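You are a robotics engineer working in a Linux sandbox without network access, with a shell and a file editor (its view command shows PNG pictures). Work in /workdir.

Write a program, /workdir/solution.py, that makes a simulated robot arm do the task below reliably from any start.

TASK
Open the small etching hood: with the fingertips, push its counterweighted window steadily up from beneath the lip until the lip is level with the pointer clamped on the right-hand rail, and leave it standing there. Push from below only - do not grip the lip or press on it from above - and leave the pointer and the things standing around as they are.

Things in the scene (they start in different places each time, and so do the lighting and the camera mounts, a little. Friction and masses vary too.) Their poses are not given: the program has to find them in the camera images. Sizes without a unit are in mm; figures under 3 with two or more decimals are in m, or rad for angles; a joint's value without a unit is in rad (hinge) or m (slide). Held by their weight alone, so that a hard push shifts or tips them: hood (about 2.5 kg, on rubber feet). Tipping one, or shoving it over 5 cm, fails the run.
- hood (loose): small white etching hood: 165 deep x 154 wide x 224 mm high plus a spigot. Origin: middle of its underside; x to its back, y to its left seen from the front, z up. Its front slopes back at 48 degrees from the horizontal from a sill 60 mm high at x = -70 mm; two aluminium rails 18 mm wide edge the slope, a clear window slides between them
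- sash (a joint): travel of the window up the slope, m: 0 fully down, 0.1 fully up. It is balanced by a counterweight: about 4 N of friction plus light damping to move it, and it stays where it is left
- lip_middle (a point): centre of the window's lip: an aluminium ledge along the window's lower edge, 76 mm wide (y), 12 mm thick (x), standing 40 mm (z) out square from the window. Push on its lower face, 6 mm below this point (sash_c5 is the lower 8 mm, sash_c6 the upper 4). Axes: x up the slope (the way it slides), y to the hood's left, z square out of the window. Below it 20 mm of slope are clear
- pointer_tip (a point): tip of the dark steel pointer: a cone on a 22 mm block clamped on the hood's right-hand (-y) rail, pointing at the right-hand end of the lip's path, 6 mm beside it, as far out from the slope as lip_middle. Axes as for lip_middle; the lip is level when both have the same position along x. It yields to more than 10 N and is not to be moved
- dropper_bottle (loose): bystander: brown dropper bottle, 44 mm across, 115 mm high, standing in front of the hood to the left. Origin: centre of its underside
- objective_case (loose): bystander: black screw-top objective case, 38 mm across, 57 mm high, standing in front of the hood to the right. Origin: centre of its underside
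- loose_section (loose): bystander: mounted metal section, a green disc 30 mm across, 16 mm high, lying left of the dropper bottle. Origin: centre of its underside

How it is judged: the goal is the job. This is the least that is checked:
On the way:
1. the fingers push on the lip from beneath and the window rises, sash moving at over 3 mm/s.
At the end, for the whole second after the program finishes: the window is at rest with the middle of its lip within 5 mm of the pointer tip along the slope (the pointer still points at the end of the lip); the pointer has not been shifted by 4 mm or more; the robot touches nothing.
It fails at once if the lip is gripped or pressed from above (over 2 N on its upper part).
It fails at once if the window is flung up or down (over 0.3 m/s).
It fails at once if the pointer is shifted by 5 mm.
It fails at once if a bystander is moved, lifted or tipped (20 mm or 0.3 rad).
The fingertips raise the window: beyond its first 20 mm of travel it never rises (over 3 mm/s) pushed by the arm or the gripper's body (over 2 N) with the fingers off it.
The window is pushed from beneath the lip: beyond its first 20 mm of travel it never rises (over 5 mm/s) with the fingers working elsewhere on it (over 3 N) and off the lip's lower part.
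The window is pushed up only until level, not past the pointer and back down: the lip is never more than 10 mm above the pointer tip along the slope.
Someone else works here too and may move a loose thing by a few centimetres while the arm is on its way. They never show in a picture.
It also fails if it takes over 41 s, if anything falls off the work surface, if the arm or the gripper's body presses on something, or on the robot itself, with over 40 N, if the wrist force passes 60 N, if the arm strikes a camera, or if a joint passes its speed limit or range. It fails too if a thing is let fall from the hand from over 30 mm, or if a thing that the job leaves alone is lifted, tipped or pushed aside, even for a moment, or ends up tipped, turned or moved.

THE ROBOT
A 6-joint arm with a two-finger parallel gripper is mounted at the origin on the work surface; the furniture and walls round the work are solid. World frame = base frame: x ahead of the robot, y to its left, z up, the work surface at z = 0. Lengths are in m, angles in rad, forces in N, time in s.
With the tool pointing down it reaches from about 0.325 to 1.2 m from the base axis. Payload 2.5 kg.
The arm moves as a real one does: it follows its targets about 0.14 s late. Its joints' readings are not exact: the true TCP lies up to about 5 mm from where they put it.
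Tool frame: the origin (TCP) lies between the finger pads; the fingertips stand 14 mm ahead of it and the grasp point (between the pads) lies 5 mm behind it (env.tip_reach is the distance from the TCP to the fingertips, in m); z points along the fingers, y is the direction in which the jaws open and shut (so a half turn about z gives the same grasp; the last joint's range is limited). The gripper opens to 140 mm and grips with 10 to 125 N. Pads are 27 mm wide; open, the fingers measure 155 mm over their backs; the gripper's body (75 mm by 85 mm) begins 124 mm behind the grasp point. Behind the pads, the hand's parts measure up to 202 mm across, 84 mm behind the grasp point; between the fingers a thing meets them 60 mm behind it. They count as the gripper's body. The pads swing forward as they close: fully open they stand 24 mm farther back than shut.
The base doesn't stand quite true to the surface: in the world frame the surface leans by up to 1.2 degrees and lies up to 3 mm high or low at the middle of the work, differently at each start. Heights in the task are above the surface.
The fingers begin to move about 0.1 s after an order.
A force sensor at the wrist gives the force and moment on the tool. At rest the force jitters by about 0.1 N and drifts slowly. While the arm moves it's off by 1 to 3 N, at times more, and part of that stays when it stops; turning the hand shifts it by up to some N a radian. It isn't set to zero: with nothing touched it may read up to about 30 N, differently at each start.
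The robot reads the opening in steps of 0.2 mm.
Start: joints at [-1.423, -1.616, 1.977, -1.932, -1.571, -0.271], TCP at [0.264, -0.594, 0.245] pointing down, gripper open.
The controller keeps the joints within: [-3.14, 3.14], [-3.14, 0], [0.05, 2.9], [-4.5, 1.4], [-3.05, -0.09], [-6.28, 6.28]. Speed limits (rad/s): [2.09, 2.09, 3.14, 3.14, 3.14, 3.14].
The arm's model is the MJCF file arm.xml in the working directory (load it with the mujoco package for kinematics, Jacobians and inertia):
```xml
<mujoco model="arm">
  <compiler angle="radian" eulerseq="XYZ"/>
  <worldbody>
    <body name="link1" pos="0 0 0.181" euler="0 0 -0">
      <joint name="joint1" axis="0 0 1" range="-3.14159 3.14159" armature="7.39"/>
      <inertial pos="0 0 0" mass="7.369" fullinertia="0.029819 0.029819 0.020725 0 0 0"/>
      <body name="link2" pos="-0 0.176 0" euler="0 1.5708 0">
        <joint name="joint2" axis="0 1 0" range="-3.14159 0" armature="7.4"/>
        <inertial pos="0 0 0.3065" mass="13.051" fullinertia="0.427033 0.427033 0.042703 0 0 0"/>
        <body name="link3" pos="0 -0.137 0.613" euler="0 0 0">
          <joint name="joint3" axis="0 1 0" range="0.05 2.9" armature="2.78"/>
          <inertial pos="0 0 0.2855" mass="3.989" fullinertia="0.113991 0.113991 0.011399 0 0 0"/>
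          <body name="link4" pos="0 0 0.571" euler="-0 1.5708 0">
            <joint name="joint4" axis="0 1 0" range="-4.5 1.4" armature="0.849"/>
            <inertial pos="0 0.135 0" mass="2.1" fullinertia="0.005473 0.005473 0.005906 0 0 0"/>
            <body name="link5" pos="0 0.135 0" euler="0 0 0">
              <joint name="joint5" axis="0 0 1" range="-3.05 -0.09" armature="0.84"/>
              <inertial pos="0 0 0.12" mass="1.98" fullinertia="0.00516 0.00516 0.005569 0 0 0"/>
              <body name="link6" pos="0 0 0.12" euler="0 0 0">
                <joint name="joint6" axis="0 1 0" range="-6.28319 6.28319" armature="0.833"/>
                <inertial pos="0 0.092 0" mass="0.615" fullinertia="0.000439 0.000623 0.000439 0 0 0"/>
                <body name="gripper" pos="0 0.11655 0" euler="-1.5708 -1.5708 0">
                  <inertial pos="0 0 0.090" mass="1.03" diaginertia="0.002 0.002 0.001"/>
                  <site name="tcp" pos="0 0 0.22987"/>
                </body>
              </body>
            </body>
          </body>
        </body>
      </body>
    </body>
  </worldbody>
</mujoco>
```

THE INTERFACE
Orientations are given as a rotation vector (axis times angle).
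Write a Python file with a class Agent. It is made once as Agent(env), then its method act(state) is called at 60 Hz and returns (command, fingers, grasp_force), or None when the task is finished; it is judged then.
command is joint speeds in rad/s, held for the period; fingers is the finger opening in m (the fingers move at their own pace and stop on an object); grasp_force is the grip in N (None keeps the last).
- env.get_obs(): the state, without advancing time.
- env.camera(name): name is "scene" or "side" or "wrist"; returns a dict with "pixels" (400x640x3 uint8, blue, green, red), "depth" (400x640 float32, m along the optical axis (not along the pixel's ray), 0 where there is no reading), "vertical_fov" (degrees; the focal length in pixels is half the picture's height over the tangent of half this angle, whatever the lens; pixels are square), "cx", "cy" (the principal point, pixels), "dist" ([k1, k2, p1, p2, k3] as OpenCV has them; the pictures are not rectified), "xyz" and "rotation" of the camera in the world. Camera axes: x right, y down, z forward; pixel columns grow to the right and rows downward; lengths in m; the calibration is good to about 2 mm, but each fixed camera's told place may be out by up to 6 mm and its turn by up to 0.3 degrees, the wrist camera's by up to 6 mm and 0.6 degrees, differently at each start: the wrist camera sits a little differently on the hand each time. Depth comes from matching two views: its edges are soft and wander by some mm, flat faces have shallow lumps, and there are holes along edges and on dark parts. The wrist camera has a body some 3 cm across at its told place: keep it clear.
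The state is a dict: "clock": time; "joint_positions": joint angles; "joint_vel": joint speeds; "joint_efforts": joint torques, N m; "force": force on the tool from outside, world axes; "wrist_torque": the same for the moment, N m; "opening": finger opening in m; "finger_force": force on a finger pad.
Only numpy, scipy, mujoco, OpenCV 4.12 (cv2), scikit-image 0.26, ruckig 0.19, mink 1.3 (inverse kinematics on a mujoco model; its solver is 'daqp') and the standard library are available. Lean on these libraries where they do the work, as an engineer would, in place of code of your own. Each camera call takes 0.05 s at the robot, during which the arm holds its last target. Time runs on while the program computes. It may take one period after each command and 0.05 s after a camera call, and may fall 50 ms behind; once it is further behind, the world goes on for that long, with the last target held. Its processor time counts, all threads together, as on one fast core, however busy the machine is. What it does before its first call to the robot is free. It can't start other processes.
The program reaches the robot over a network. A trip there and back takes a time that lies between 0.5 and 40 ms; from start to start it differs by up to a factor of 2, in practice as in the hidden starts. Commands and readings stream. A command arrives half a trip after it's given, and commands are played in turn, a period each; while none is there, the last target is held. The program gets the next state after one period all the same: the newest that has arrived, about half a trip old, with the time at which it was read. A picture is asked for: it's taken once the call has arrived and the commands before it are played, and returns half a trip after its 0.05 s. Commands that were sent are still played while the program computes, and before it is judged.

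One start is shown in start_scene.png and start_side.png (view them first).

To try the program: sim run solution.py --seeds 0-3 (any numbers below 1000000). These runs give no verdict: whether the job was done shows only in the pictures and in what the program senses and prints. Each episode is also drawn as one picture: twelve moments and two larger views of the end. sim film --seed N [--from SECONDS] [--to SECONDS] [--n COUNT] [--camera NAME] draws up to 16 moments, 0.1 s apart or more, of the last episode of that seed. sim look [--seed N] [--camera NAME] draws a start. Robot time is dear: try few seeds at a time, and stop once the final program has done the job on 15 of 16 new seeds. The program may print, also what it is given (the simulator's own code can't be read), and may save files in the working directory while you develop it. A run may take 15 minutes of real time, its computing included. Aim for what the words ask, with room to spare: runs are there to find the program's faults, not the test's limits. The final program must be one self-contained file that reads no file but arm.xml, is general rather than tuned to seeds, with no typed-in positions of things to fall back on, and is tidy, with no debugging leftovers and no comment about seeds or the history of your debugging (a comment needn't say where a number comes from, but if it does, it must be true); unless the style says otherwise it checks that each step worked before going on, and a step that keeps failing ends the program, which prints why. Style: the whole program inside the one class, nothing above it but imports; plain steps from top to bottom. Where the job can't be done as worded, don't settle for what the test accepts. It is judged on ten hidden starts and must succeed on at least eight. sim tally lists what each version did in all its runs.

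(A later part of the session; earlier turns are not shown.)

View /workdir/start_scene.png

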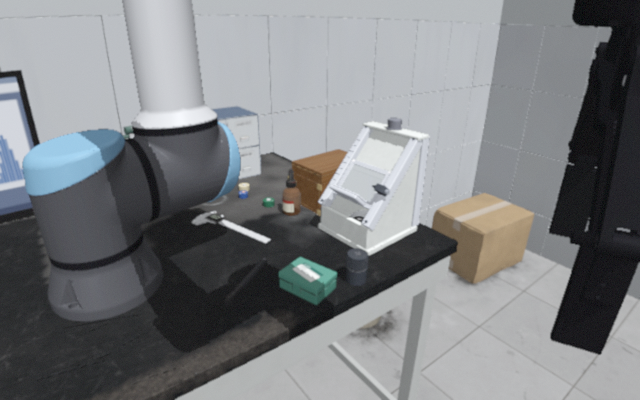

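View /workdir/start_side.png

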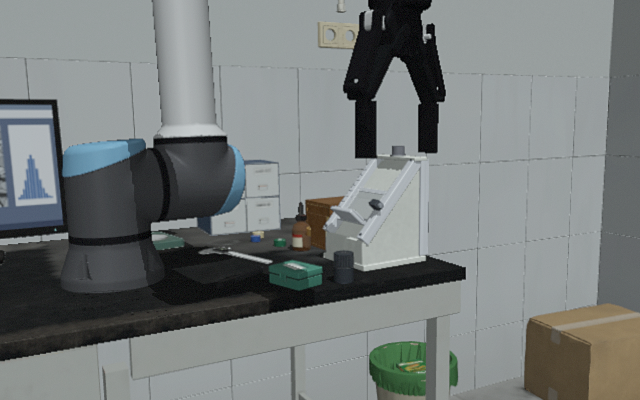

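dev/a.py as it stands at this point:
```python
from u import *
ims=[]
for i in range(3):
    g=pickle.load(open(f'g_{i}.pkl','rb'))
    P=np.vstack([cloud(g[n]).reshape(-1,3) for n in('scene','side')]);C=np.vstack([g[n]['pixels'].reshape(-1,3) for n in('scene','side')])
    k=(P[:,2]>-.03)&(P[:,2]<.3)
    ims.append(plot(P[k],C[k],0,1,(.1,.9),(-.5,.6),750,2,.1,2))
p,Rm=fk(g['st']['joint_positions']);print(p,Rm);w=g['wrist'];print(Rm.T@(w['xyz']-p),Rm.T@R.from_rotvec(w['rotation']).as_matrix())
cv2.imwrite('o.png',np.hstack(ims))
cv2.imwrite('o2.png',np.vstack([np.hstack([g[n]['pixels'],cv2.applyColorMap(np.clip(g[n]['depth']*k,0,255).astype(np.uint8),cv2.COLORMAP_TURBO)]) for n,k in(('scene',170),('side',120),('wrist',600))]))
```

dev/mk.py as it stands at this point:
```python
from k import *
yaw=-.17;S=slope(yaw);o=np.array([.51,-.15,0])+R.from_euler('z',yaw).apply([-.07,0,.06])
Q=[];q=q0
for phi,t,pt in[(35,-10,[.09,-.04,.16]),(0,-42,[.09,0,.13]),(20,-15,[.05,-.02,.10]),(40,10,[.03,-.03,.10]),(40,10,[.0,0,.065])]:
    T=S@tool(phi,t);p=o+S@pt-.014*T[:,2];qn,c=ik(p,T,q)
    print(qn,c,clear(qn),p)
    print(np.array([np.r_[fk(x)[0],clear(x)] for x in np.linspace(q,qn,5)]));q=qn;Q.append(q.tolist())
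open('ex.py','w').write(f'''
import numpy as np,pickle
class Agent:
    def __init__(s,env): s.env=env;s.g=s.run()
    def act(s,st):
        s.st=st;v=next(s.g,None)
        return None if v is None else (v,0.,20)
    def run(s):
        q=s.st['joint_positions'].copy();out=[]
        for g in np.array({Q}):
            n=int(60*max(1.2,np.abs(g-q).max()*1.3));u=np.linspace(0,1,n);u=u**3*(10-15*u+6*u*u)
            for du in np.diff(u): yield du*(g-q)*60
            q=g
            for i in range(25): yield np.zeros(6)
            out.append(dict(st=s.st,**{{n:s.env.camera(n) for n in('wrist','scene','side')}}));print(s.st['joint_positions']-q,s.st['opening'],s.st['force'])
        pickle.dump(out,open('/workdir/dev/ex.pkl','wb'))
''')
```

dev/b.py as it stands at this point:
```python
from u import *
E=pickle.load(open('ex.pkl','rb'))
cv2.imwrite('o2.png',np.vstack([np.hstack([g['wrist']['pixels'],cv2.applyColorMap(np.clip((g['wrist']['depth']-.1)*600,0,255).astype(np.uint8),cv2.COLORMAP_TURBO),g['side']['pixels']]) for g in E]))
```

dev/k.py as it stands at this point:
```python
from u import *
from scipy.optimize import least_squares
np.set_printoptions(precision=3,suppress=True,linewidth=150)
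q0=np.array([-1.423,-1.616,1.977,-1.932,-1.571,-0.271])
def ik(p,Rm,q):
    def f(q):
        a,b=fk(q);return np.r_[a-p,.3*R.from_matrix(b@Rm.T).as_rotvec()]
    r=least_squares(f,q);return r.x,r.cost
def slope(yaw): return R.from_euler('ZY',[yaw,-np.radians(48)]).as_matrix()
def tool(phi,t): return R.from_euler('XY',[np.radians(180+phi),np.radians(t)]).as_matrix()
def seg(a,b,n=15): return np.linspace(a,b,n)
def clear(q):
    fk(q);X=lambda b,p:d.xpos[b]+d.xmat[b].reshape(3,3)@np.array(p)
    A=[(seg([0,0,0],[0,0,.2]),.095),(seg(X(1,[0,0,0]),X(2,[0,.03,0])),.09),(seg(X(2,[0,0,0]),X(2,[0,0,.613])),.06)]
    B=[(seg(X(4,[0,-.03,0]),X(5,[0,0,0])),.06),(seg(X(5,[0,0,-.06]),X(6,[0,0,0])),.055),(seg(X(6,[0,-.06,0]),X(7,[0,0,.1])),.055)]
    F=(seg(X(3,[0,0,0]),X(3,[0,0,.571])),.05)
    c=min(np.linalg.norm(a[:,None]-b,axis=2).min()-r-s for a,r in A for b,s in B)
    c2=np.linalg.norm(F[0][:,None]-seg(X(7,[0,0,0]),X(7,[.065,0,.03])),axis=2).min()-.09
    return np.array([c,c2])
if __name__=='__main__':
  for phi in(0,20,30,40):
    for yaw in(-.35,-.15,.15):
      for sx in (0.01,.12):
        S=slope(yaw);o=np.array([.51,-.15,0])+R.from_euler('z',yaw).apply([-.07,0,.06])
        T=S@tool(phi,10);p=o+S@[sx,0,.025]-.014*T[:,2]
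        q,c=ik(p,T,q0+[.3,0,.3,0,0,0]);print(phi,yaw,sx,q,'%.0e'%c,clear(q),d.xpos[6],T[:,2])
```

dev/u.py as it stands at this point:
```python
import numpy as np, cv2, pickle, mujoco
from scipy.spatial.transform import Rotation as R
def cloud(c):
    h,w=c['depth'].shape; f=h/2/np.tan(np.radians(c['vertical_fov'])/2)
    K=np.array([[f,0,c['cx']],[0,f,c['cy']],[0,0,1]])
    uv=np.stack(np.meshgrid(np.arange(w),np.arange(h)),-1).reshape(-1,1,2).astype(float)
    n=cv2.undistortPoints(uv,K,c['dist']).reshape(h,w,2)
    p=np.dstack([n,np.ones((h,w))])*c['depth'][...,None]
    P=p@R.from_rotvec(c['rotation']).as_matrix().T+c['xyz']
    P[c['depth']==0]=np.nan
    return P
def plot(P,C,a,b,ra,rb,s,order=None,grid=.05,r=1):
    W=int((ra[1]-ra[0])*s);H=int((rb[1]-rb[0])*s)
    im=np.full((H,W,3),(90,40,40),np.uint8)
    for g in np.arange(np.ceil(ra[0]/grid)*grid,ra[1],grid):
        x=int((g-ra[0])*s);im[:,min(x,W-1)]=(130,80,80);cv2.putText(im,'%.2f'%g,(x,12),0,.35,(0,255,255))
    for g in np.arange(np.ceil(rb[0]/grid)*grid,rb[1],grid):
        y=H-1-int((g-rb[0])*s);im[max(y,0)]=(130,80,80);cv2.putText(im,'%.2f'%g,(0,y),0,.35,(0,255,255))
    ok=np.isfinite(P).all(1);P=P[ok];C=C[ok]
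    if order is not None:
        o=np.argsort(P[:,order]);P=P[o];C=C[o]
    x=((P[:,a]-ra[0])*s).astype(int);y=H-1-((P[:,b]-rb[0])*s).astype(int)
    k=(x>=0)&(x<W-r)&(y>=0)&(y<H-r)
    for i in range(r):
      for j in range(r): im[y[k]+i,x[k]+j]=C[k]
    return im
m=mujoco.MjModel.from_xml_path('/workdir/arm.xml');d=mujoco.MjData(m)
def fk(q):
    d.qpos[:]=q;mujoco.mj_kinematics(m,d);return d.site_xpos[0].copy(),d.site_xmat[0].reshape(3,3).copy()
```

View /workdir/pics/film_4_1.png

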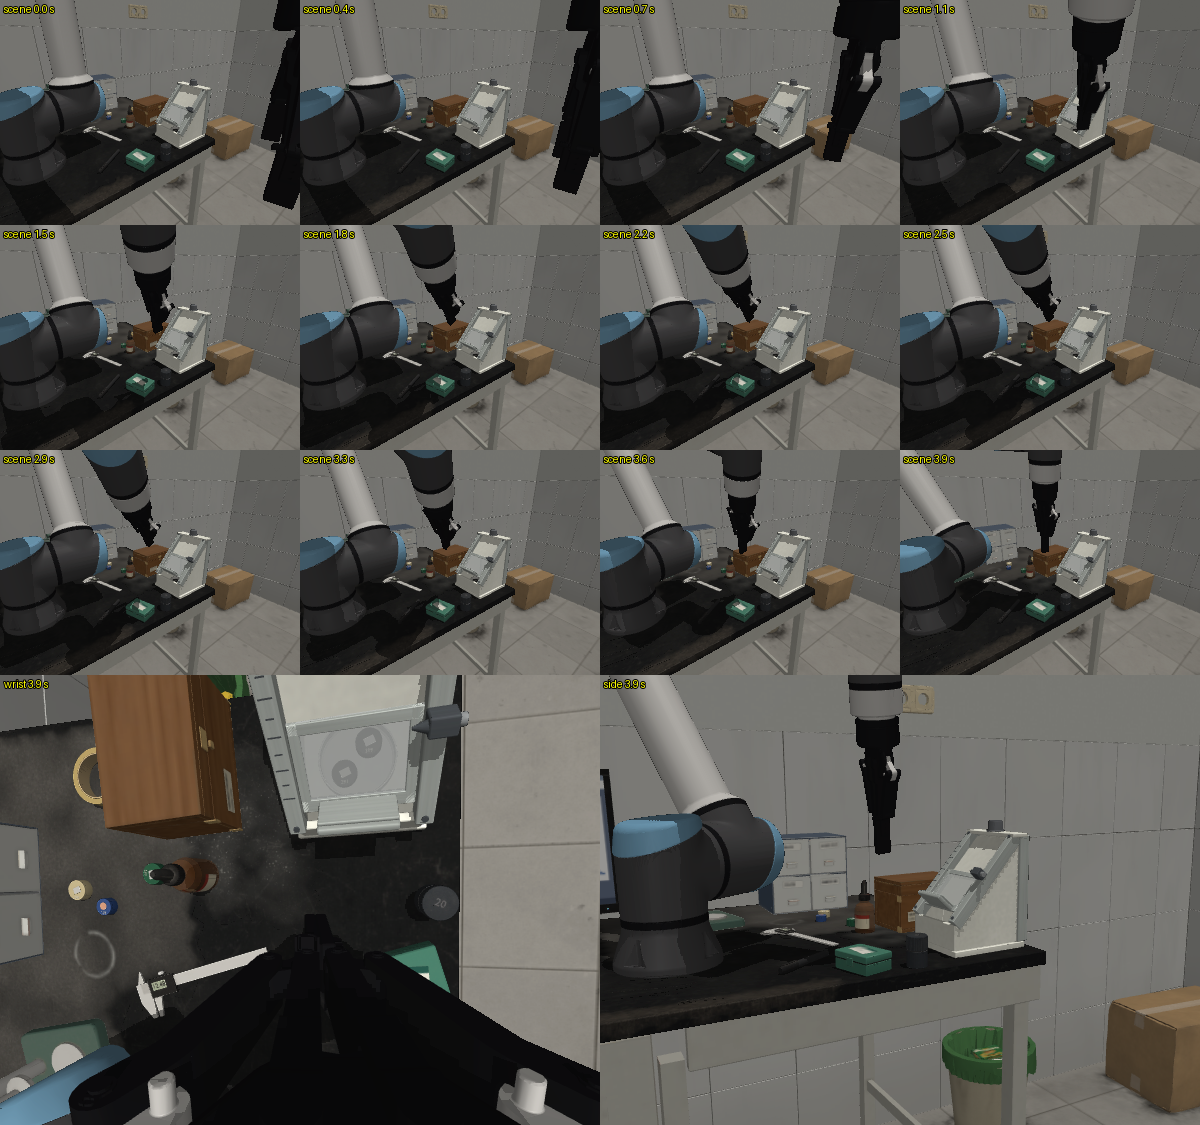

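```bash
cd /workdir/dev; cat > a.py <<'E'
from u import *
P=[];C=[]
for i in range(3):
    g=pickle.load(open(f'g_{i}.pkl','rb'))
    for n in('scene','side'): P.append(cloud(g[n]).reshape(-1,3));C.append(g[n]['pixels'].reshape(-1,3))
P=np.vstack(P);C=np.vstack(C)
k=(P[:,2]>.03)&(P[:,2]<1)
k2=k&(P[:,0]<.35)&(P[:,0]>-.2)
cv2.imwrite('o.png',np.hstack([plot(P[k],C[k],0,1,(-.4,.7),(-.4,.6),750,2,.1,2),plot(P[k2],C[k2],1,2,(-.4,.6),(0,1),750,0,.1,2)]))
E
python a.py; cd ..; sim film --seed 1 --from 3.3 --to 3.9 --n 4 --camera wrist
```

View /workdir/dev/o.png

```text
picture: /workdir/pics/part_0_1.png
```

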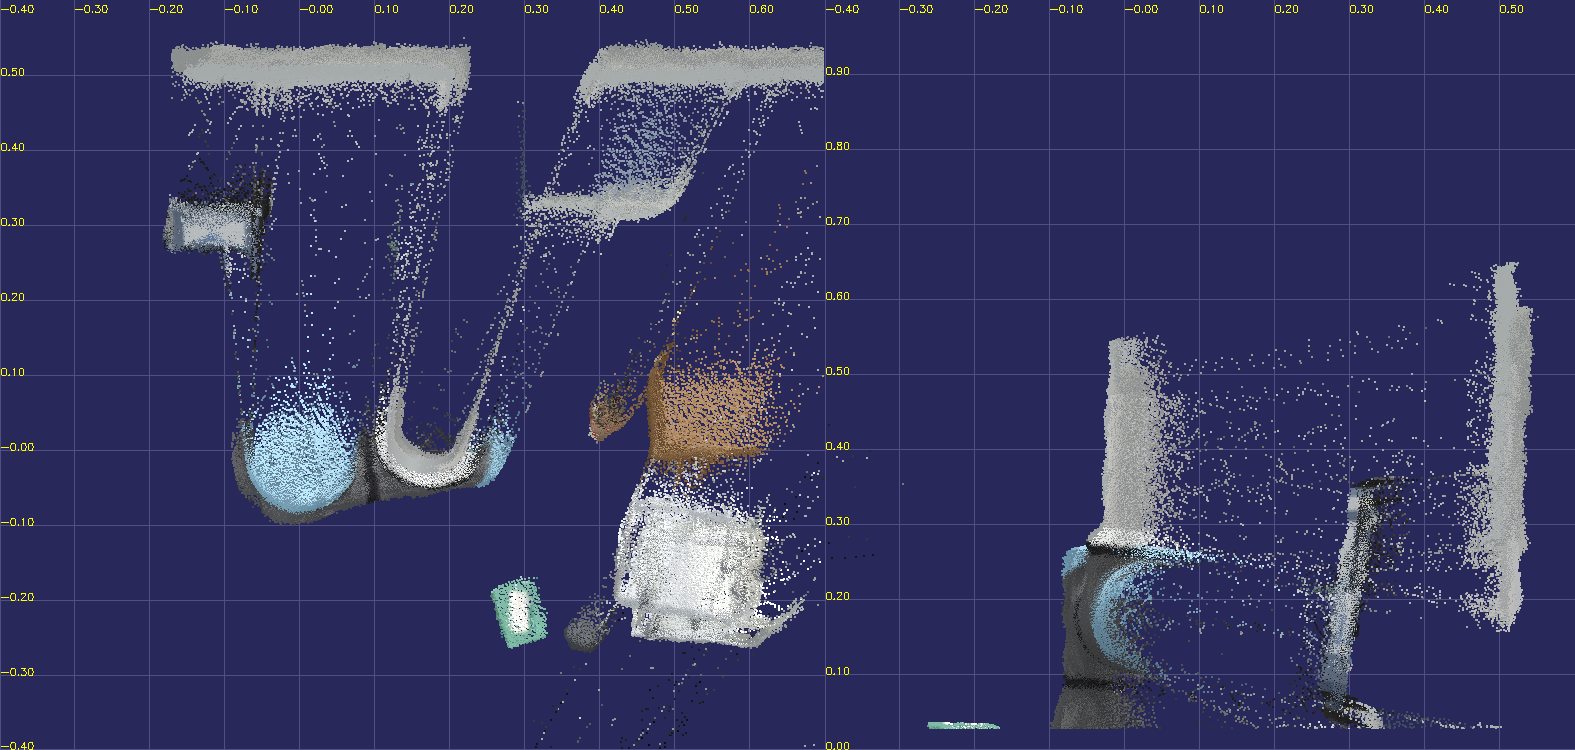

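```bash
cd /workdir/dev; sed -i 's/in\[(35,-10.*$/in[(40,-5,[.05,-.06,.13]),(35,-10,[.02,-.02,.10]),(45,10,[.03,-.04,.09]),(45,10,[-.02,0,.065])]:/' mk.py; python mk.py | grep e-; cd ..;  sim run dev/ex.py --seeds 1; cd dev; python b.py
```

View /workdir/dev/o2.png

```text
[-1.637 -1.92   2.432 -1.29  -0.962 -2.075] 3.891338465130579e-20 [0.131 0.163] [ 0.36  -0.194  0.192]
[-1.579 -2.049  2.546 -1.446 -0.967 -1.929] 2.6236780947817238e-18 [0.094 0.163] [ 0.37  -0.154  0.151]
[-1.716 -1.713  2.53  -1.277 -0.862 -2.303] 2.589869132019598e-24 [0.091 0.168] [ 0.378 -0.178  0.147]
[-1.76  -1.674  2.648 -1.418 -0.902 -2.328] 1.0740358715053932e-17 [0.046 0.166] [ 0.37  -0.136  0.093]
seed 1: ran (9.55 s)
  peaks (forces smoothed over 0.04 s; joint_speed as a share of its limit): {'wrist_N': 0.62, 'joint_speed': 0.46}
  printed:
    [ 3.74095488e-06  6.55806078e-07 -6.53447155e-06 -8.31372628e-06
     -1.24322060e-05  2.26905941e-05] 0.0 [  2.14064865 -15.06829483  -7.25676371]
    [ 4.56948367e-07  8.30453459e-06 -8.95778367e-07  1.92426704e-05
      2.22684858e-08 -1.31989239e-05] 0.0 [  2.41550216 -15.31522591  -7.19642522]
    [ 7.25089388e-06 -1.67817205e-05  2.22674652e-06 -2.61652683e-05
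     -8.66691614e-06  3.62790670e-05] 0.0 [  1.96463349 -15.23533201  -7.02956462]
    [ 3.08595720e-06 -4.62278405e-06 -6.98805367e-06  1.65146054e-05
      5.85014519e-06  5.81990805e-06] 0.0 [  2.70016525 -15.64155339  -6.59862562]
seed 1 drawn, picture: /workdir/pics/film_5_1.png
1 run
```

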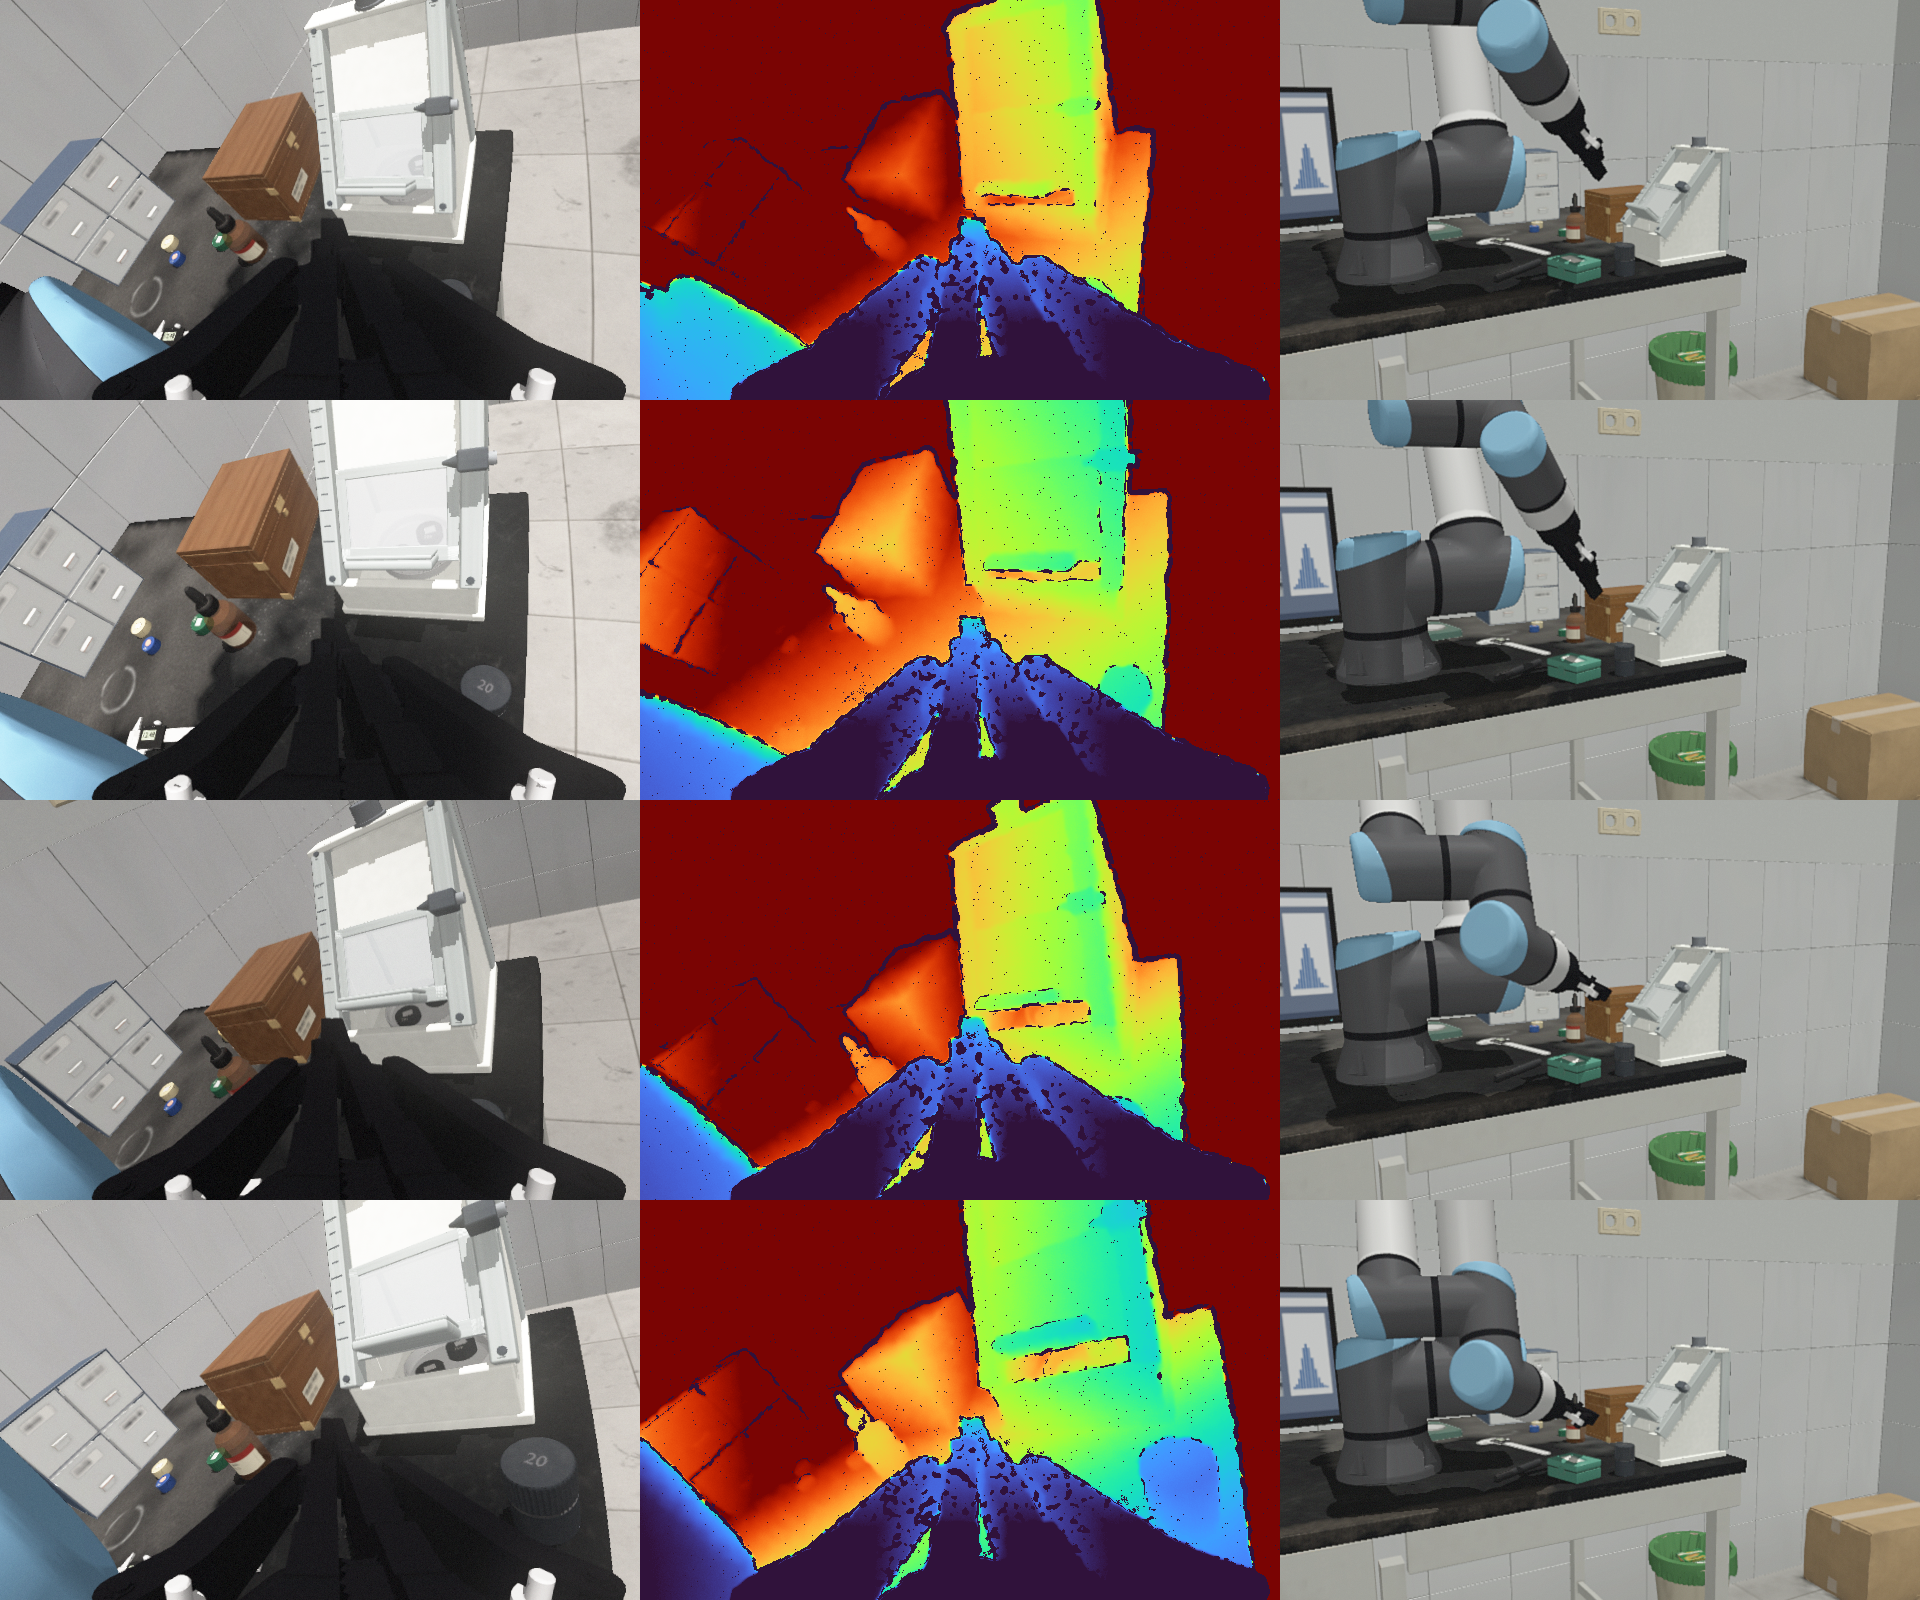

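```bash
cd /workdir/dev; cat > c.py <<'E'
from k import *
E=pickle.load(open('ex.pkl','rb'))
yaw=-.17;S=slope(yaw);o=np.array([.51,-.15,0])+R.from_euler('z',yaw).apply([-.07,0,.06])
rows=[]
for g in E[:3]:
    P=(cloud(g['wrist']).reshape(-1,3)-o)@S;C=g['wrist']['pixels'].reshape(-1,3)
    k=(abs(P[:,1])<.12)&(P[:,2]<.07)&(P[:,2]>-.1)
    H=cv2.applyColorMap(np.clip((np.nan_to_num(P[:,2])+.02)/.08*255,0,255).astype(np.uint8),cv2.COLORMAP_TURBO).reshape(-1,3)
    k2=k&(abs(P[:,1])<.03)
    rows.append(np.hstack([plot(P[k],C[k],1,0,(-.11,.11),(-.04,.24),2200,2,.02,2),plot(P[k],H[k],1,0,(-.11,.11),(-.04,.24),2200,2,.02,2),plot(P[k2],C[k2],2,0,(-.06,.08),(-.04,.24),2200,None,.02,1),plot(P[k&(P[:,0]>.05)&(P[:,0]<.15)],C[k&(P[:,0]>.05)&(P[:,0]<.15)],2,1,(-.06,.08),(-.14,.14),2200,None,.02,1)]))
    print([r.shape for r in rows])
cv2.imwrite('o.png',np.vstack(rows))
cv2.imwrite('o2.png',np.hstack([cv2.resize(E[i]['wrist']['pixels'][:240,290:530],None,fx=4,fy=4,interpolation=cv2.INTER_CUBIC) for i in(1,3)]))
E
sed -i 's/W=int((ra\[1\]-ra\[0\])\*s);H=int((rb\[1\]-rb\[0\])\*s)/W=round((ra[1]-ra[0])*s);H=round((rb[1]-rb[0])*s)/' u.py; python c.py
```

View /workdir/dev/o.png

View /workdir/dev/o2.png

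```text
[(616, 1584, 3)]
[(616, 1584, 3), (616, 1584, 3)]
[(616, 1584, 3), (616, 1584, 3), (616, 1584, 3)]
```

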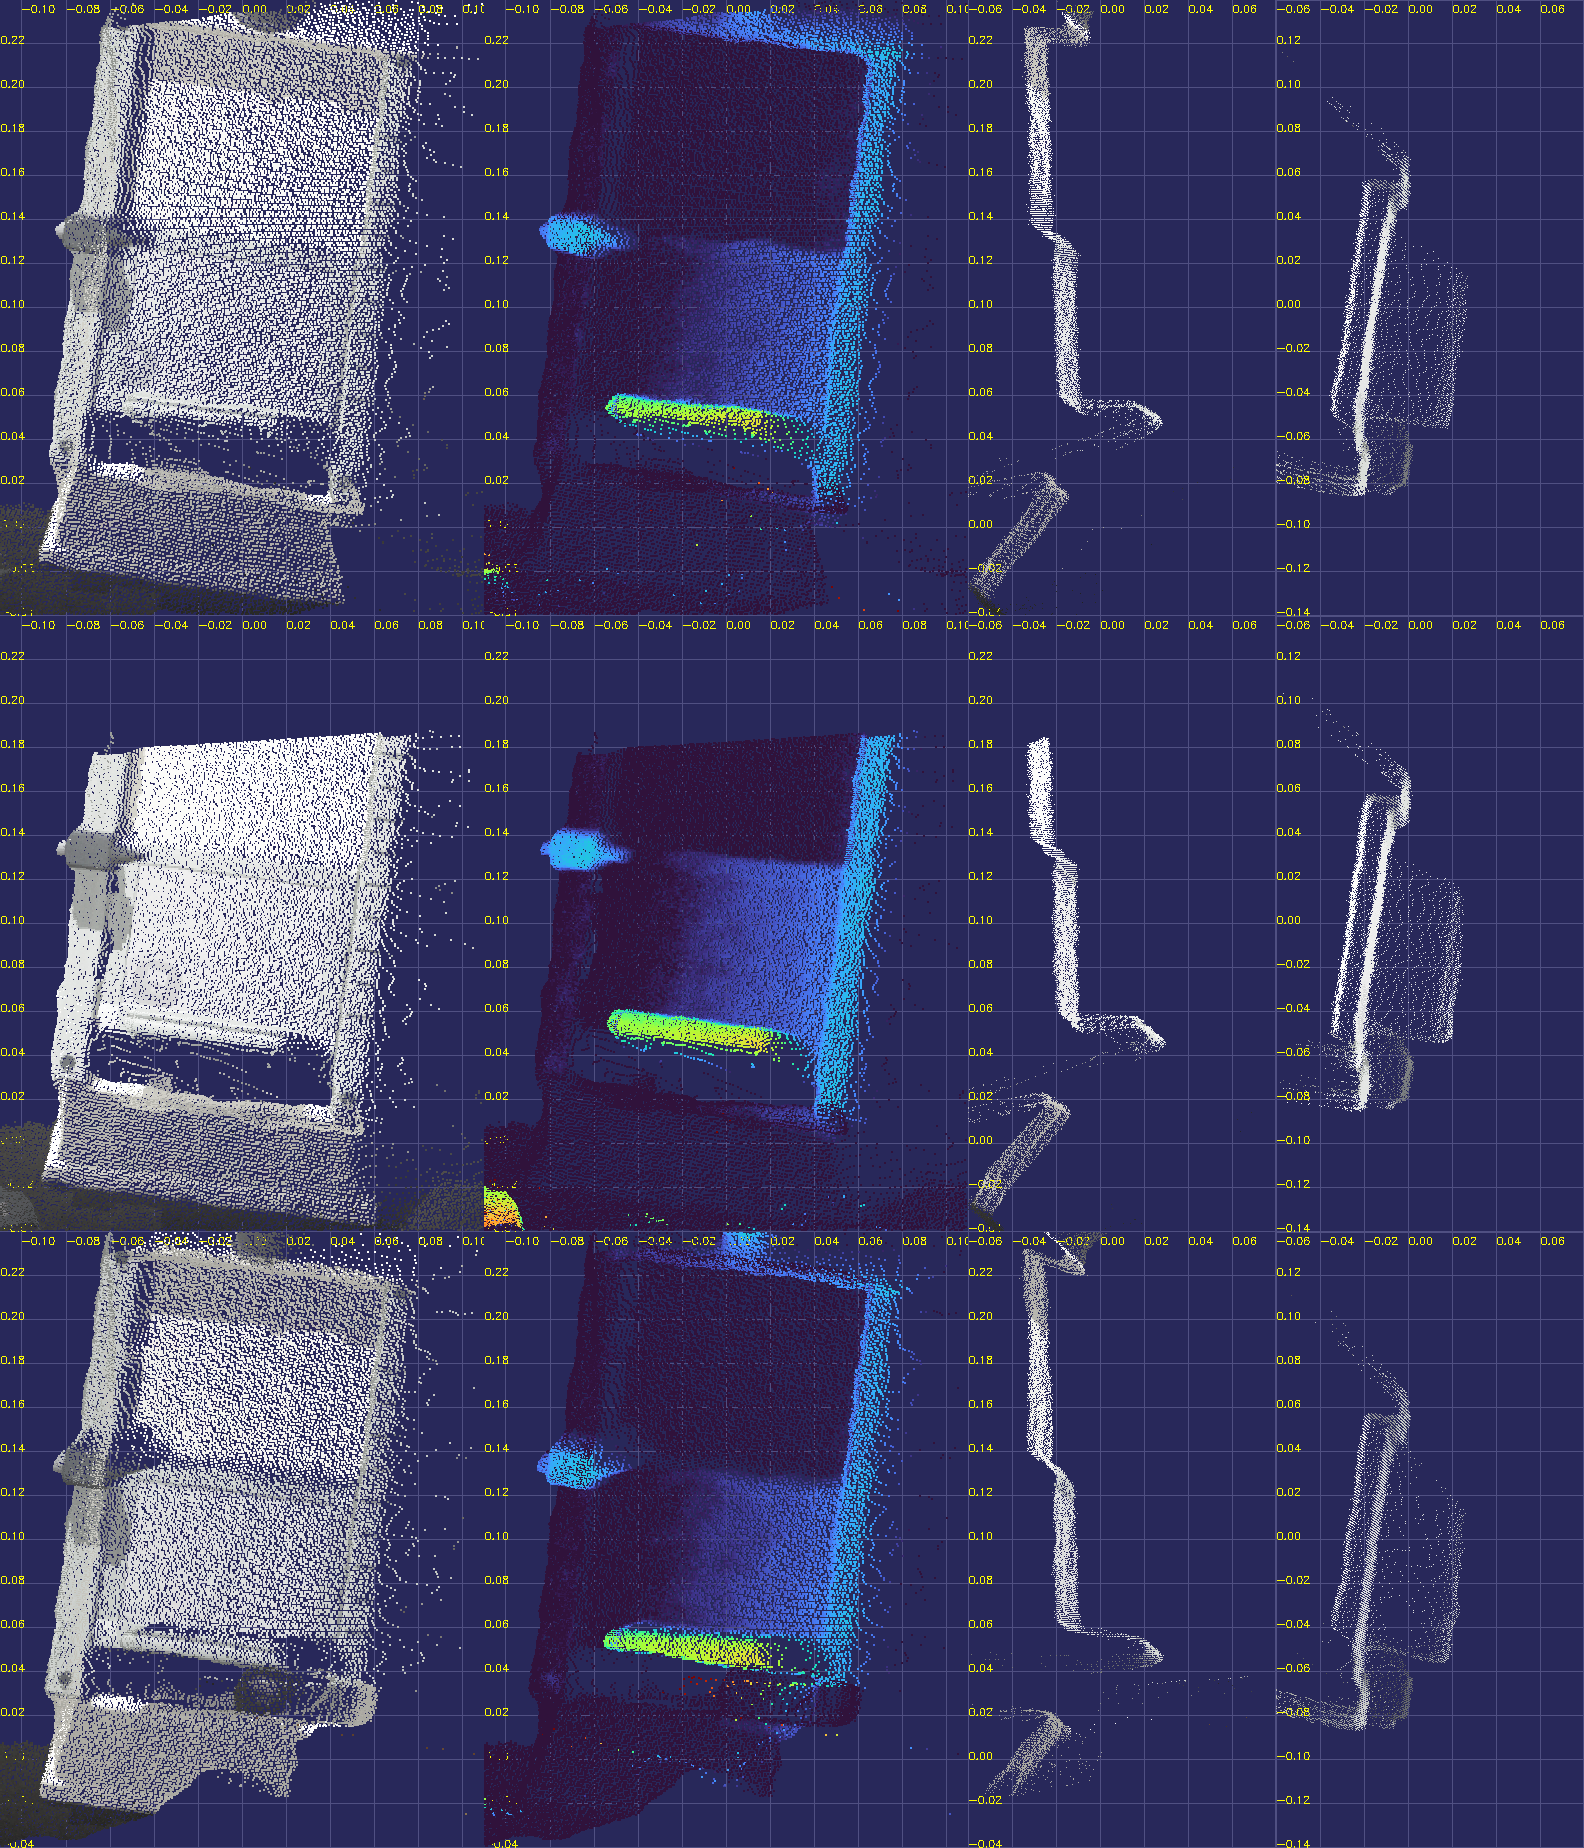

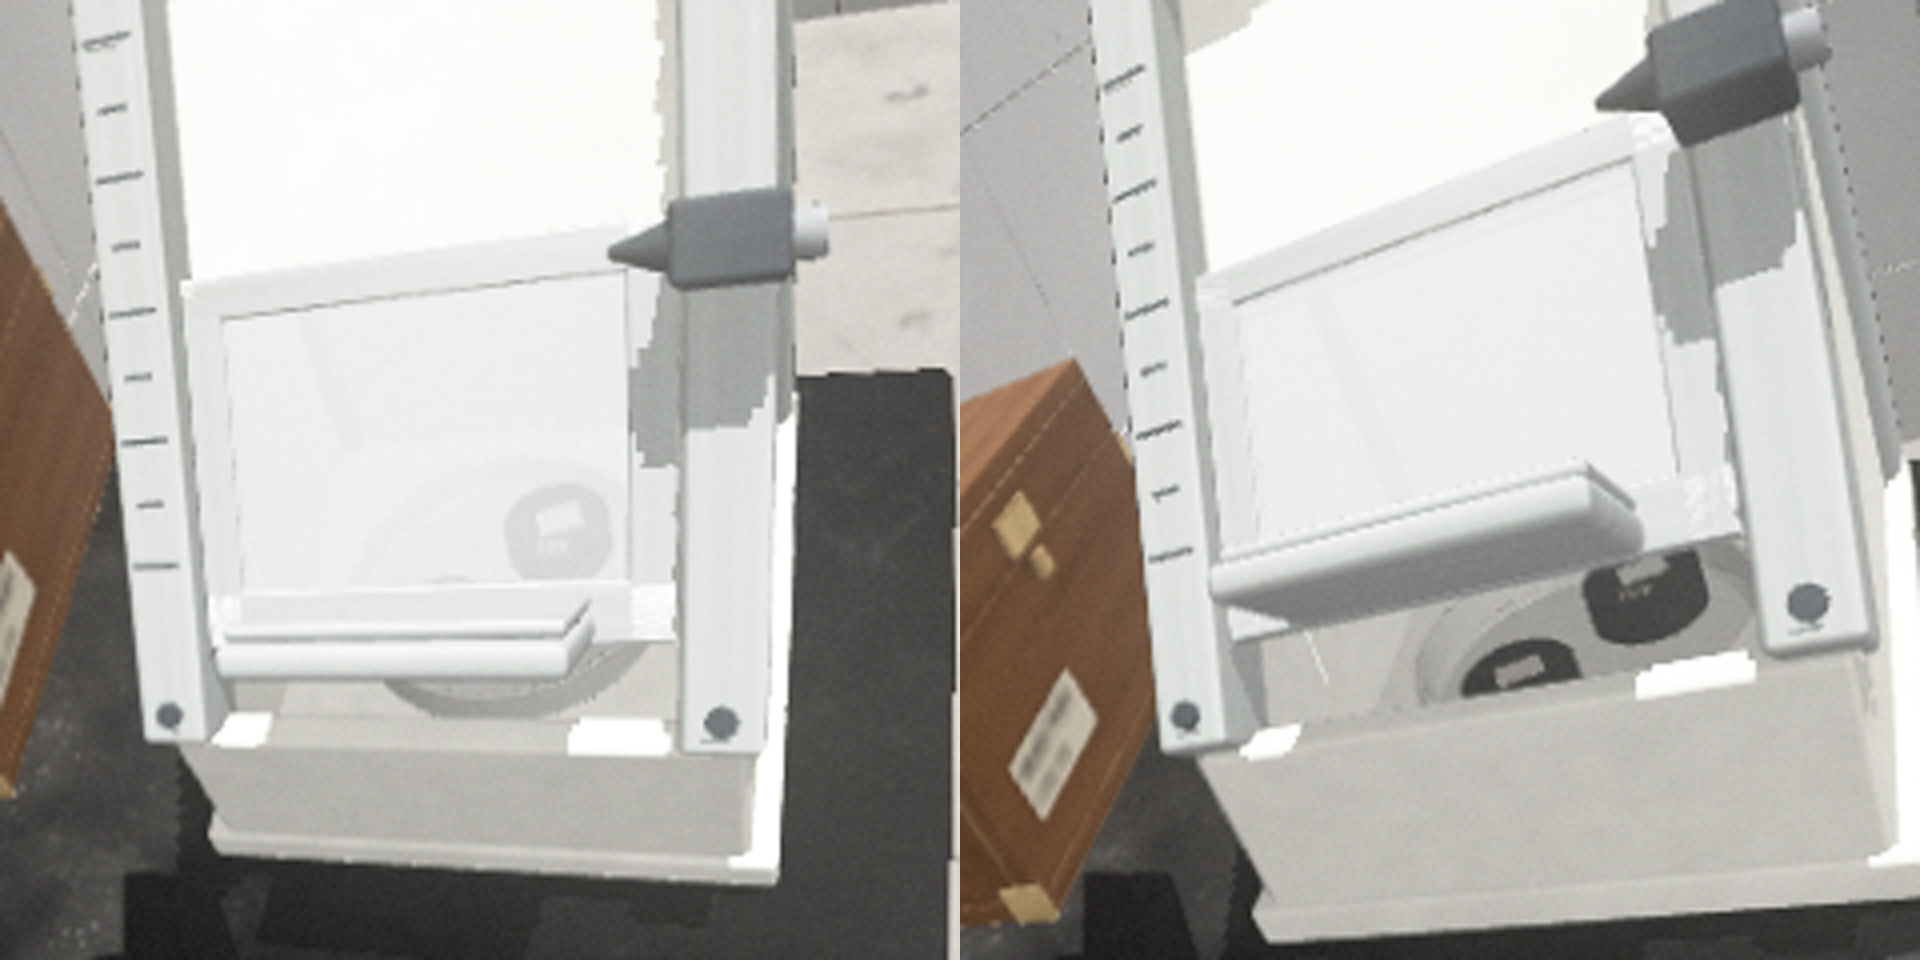

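```bash
cd /workdir/dev; cat > c.py <<'E'
from k import *
E=pickle.load(open('ex.pkl','rb'));G=pickle.load(open('g_0.pkl','rb'))
yaw=-.17;S=slope(yaw);o=np.array([.51,-.15,0])+R.from_euler('z',yaw).apply([-.07,0,.06])
W=cloud(E[0]['wrist']).reshape(-1,3);P=(W-o)@S
k=(abs(P[:,1])<.035)&(P[:,0]>.145)&(P[:,0]<.205)&(abs(P[:,2]+.03)<.02)
n=np.linalg.svd(W[k]-W[k].mean(0),full_matrices=False)[2][2];n*=np.sign(n[2]);print(n,np.degrees(np.arccos(n[2])))
yaw=np.arctan2(-n[1],-n[0]);print(yaw)
o=o+S@[.018,-.0155,-.021];S=slope(yaw);print(o)
rows=[]
for c in (E[0]['wrist'],E[2]['wrist'],E[3]['scene'],G['scene']):
    P=(cloud(c).reshape(-1,3)-o)@S;C=c['pixels'].reshape(-1,3)
    k=(abs(P[:,1])<.12)&(P[:,2]<.07)&(P[:,2]>-.2)
    H=cv2.applyColorMap(np.clip((np.nan_to_num(P[:,2])+.02)/.08*255,0,255).astype(np.uint8),cv2.COLORMAP_TURBO).reshape(-1,3)
    k2=k&(abs(P[:,1])<.03);k3=k&(P[:,0]>.0)&(P[:,0]<.18);k4=k&(P[:,1]<-.045)
    rows.append(np.hstack([plot(P[k],H[k],1,0,(-.11,.11),(-.04,.24),2000,2,.02,2),plot(P[k2],C[k2],2,0,(-.06,.08),(-.04,.24),2000,None,.02,1),plot(P[k3],C[k3],2,1,(-.06,.08),(-.14,.14),2000,None,.02,1),plot(P[k4],C[k4],2,0,(-.18,.06),(-.04,.24),2000,None,.02,1)]))
cv2.imwrite('o.png',np.vstack(rows))
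E
python c.py
```

View /workdir/dev/o.png

```text
[-0.729 -0.017  0.685] 46.78477828183278
0.02311231010989403
[ 0.466 -0.158  0.059]
```

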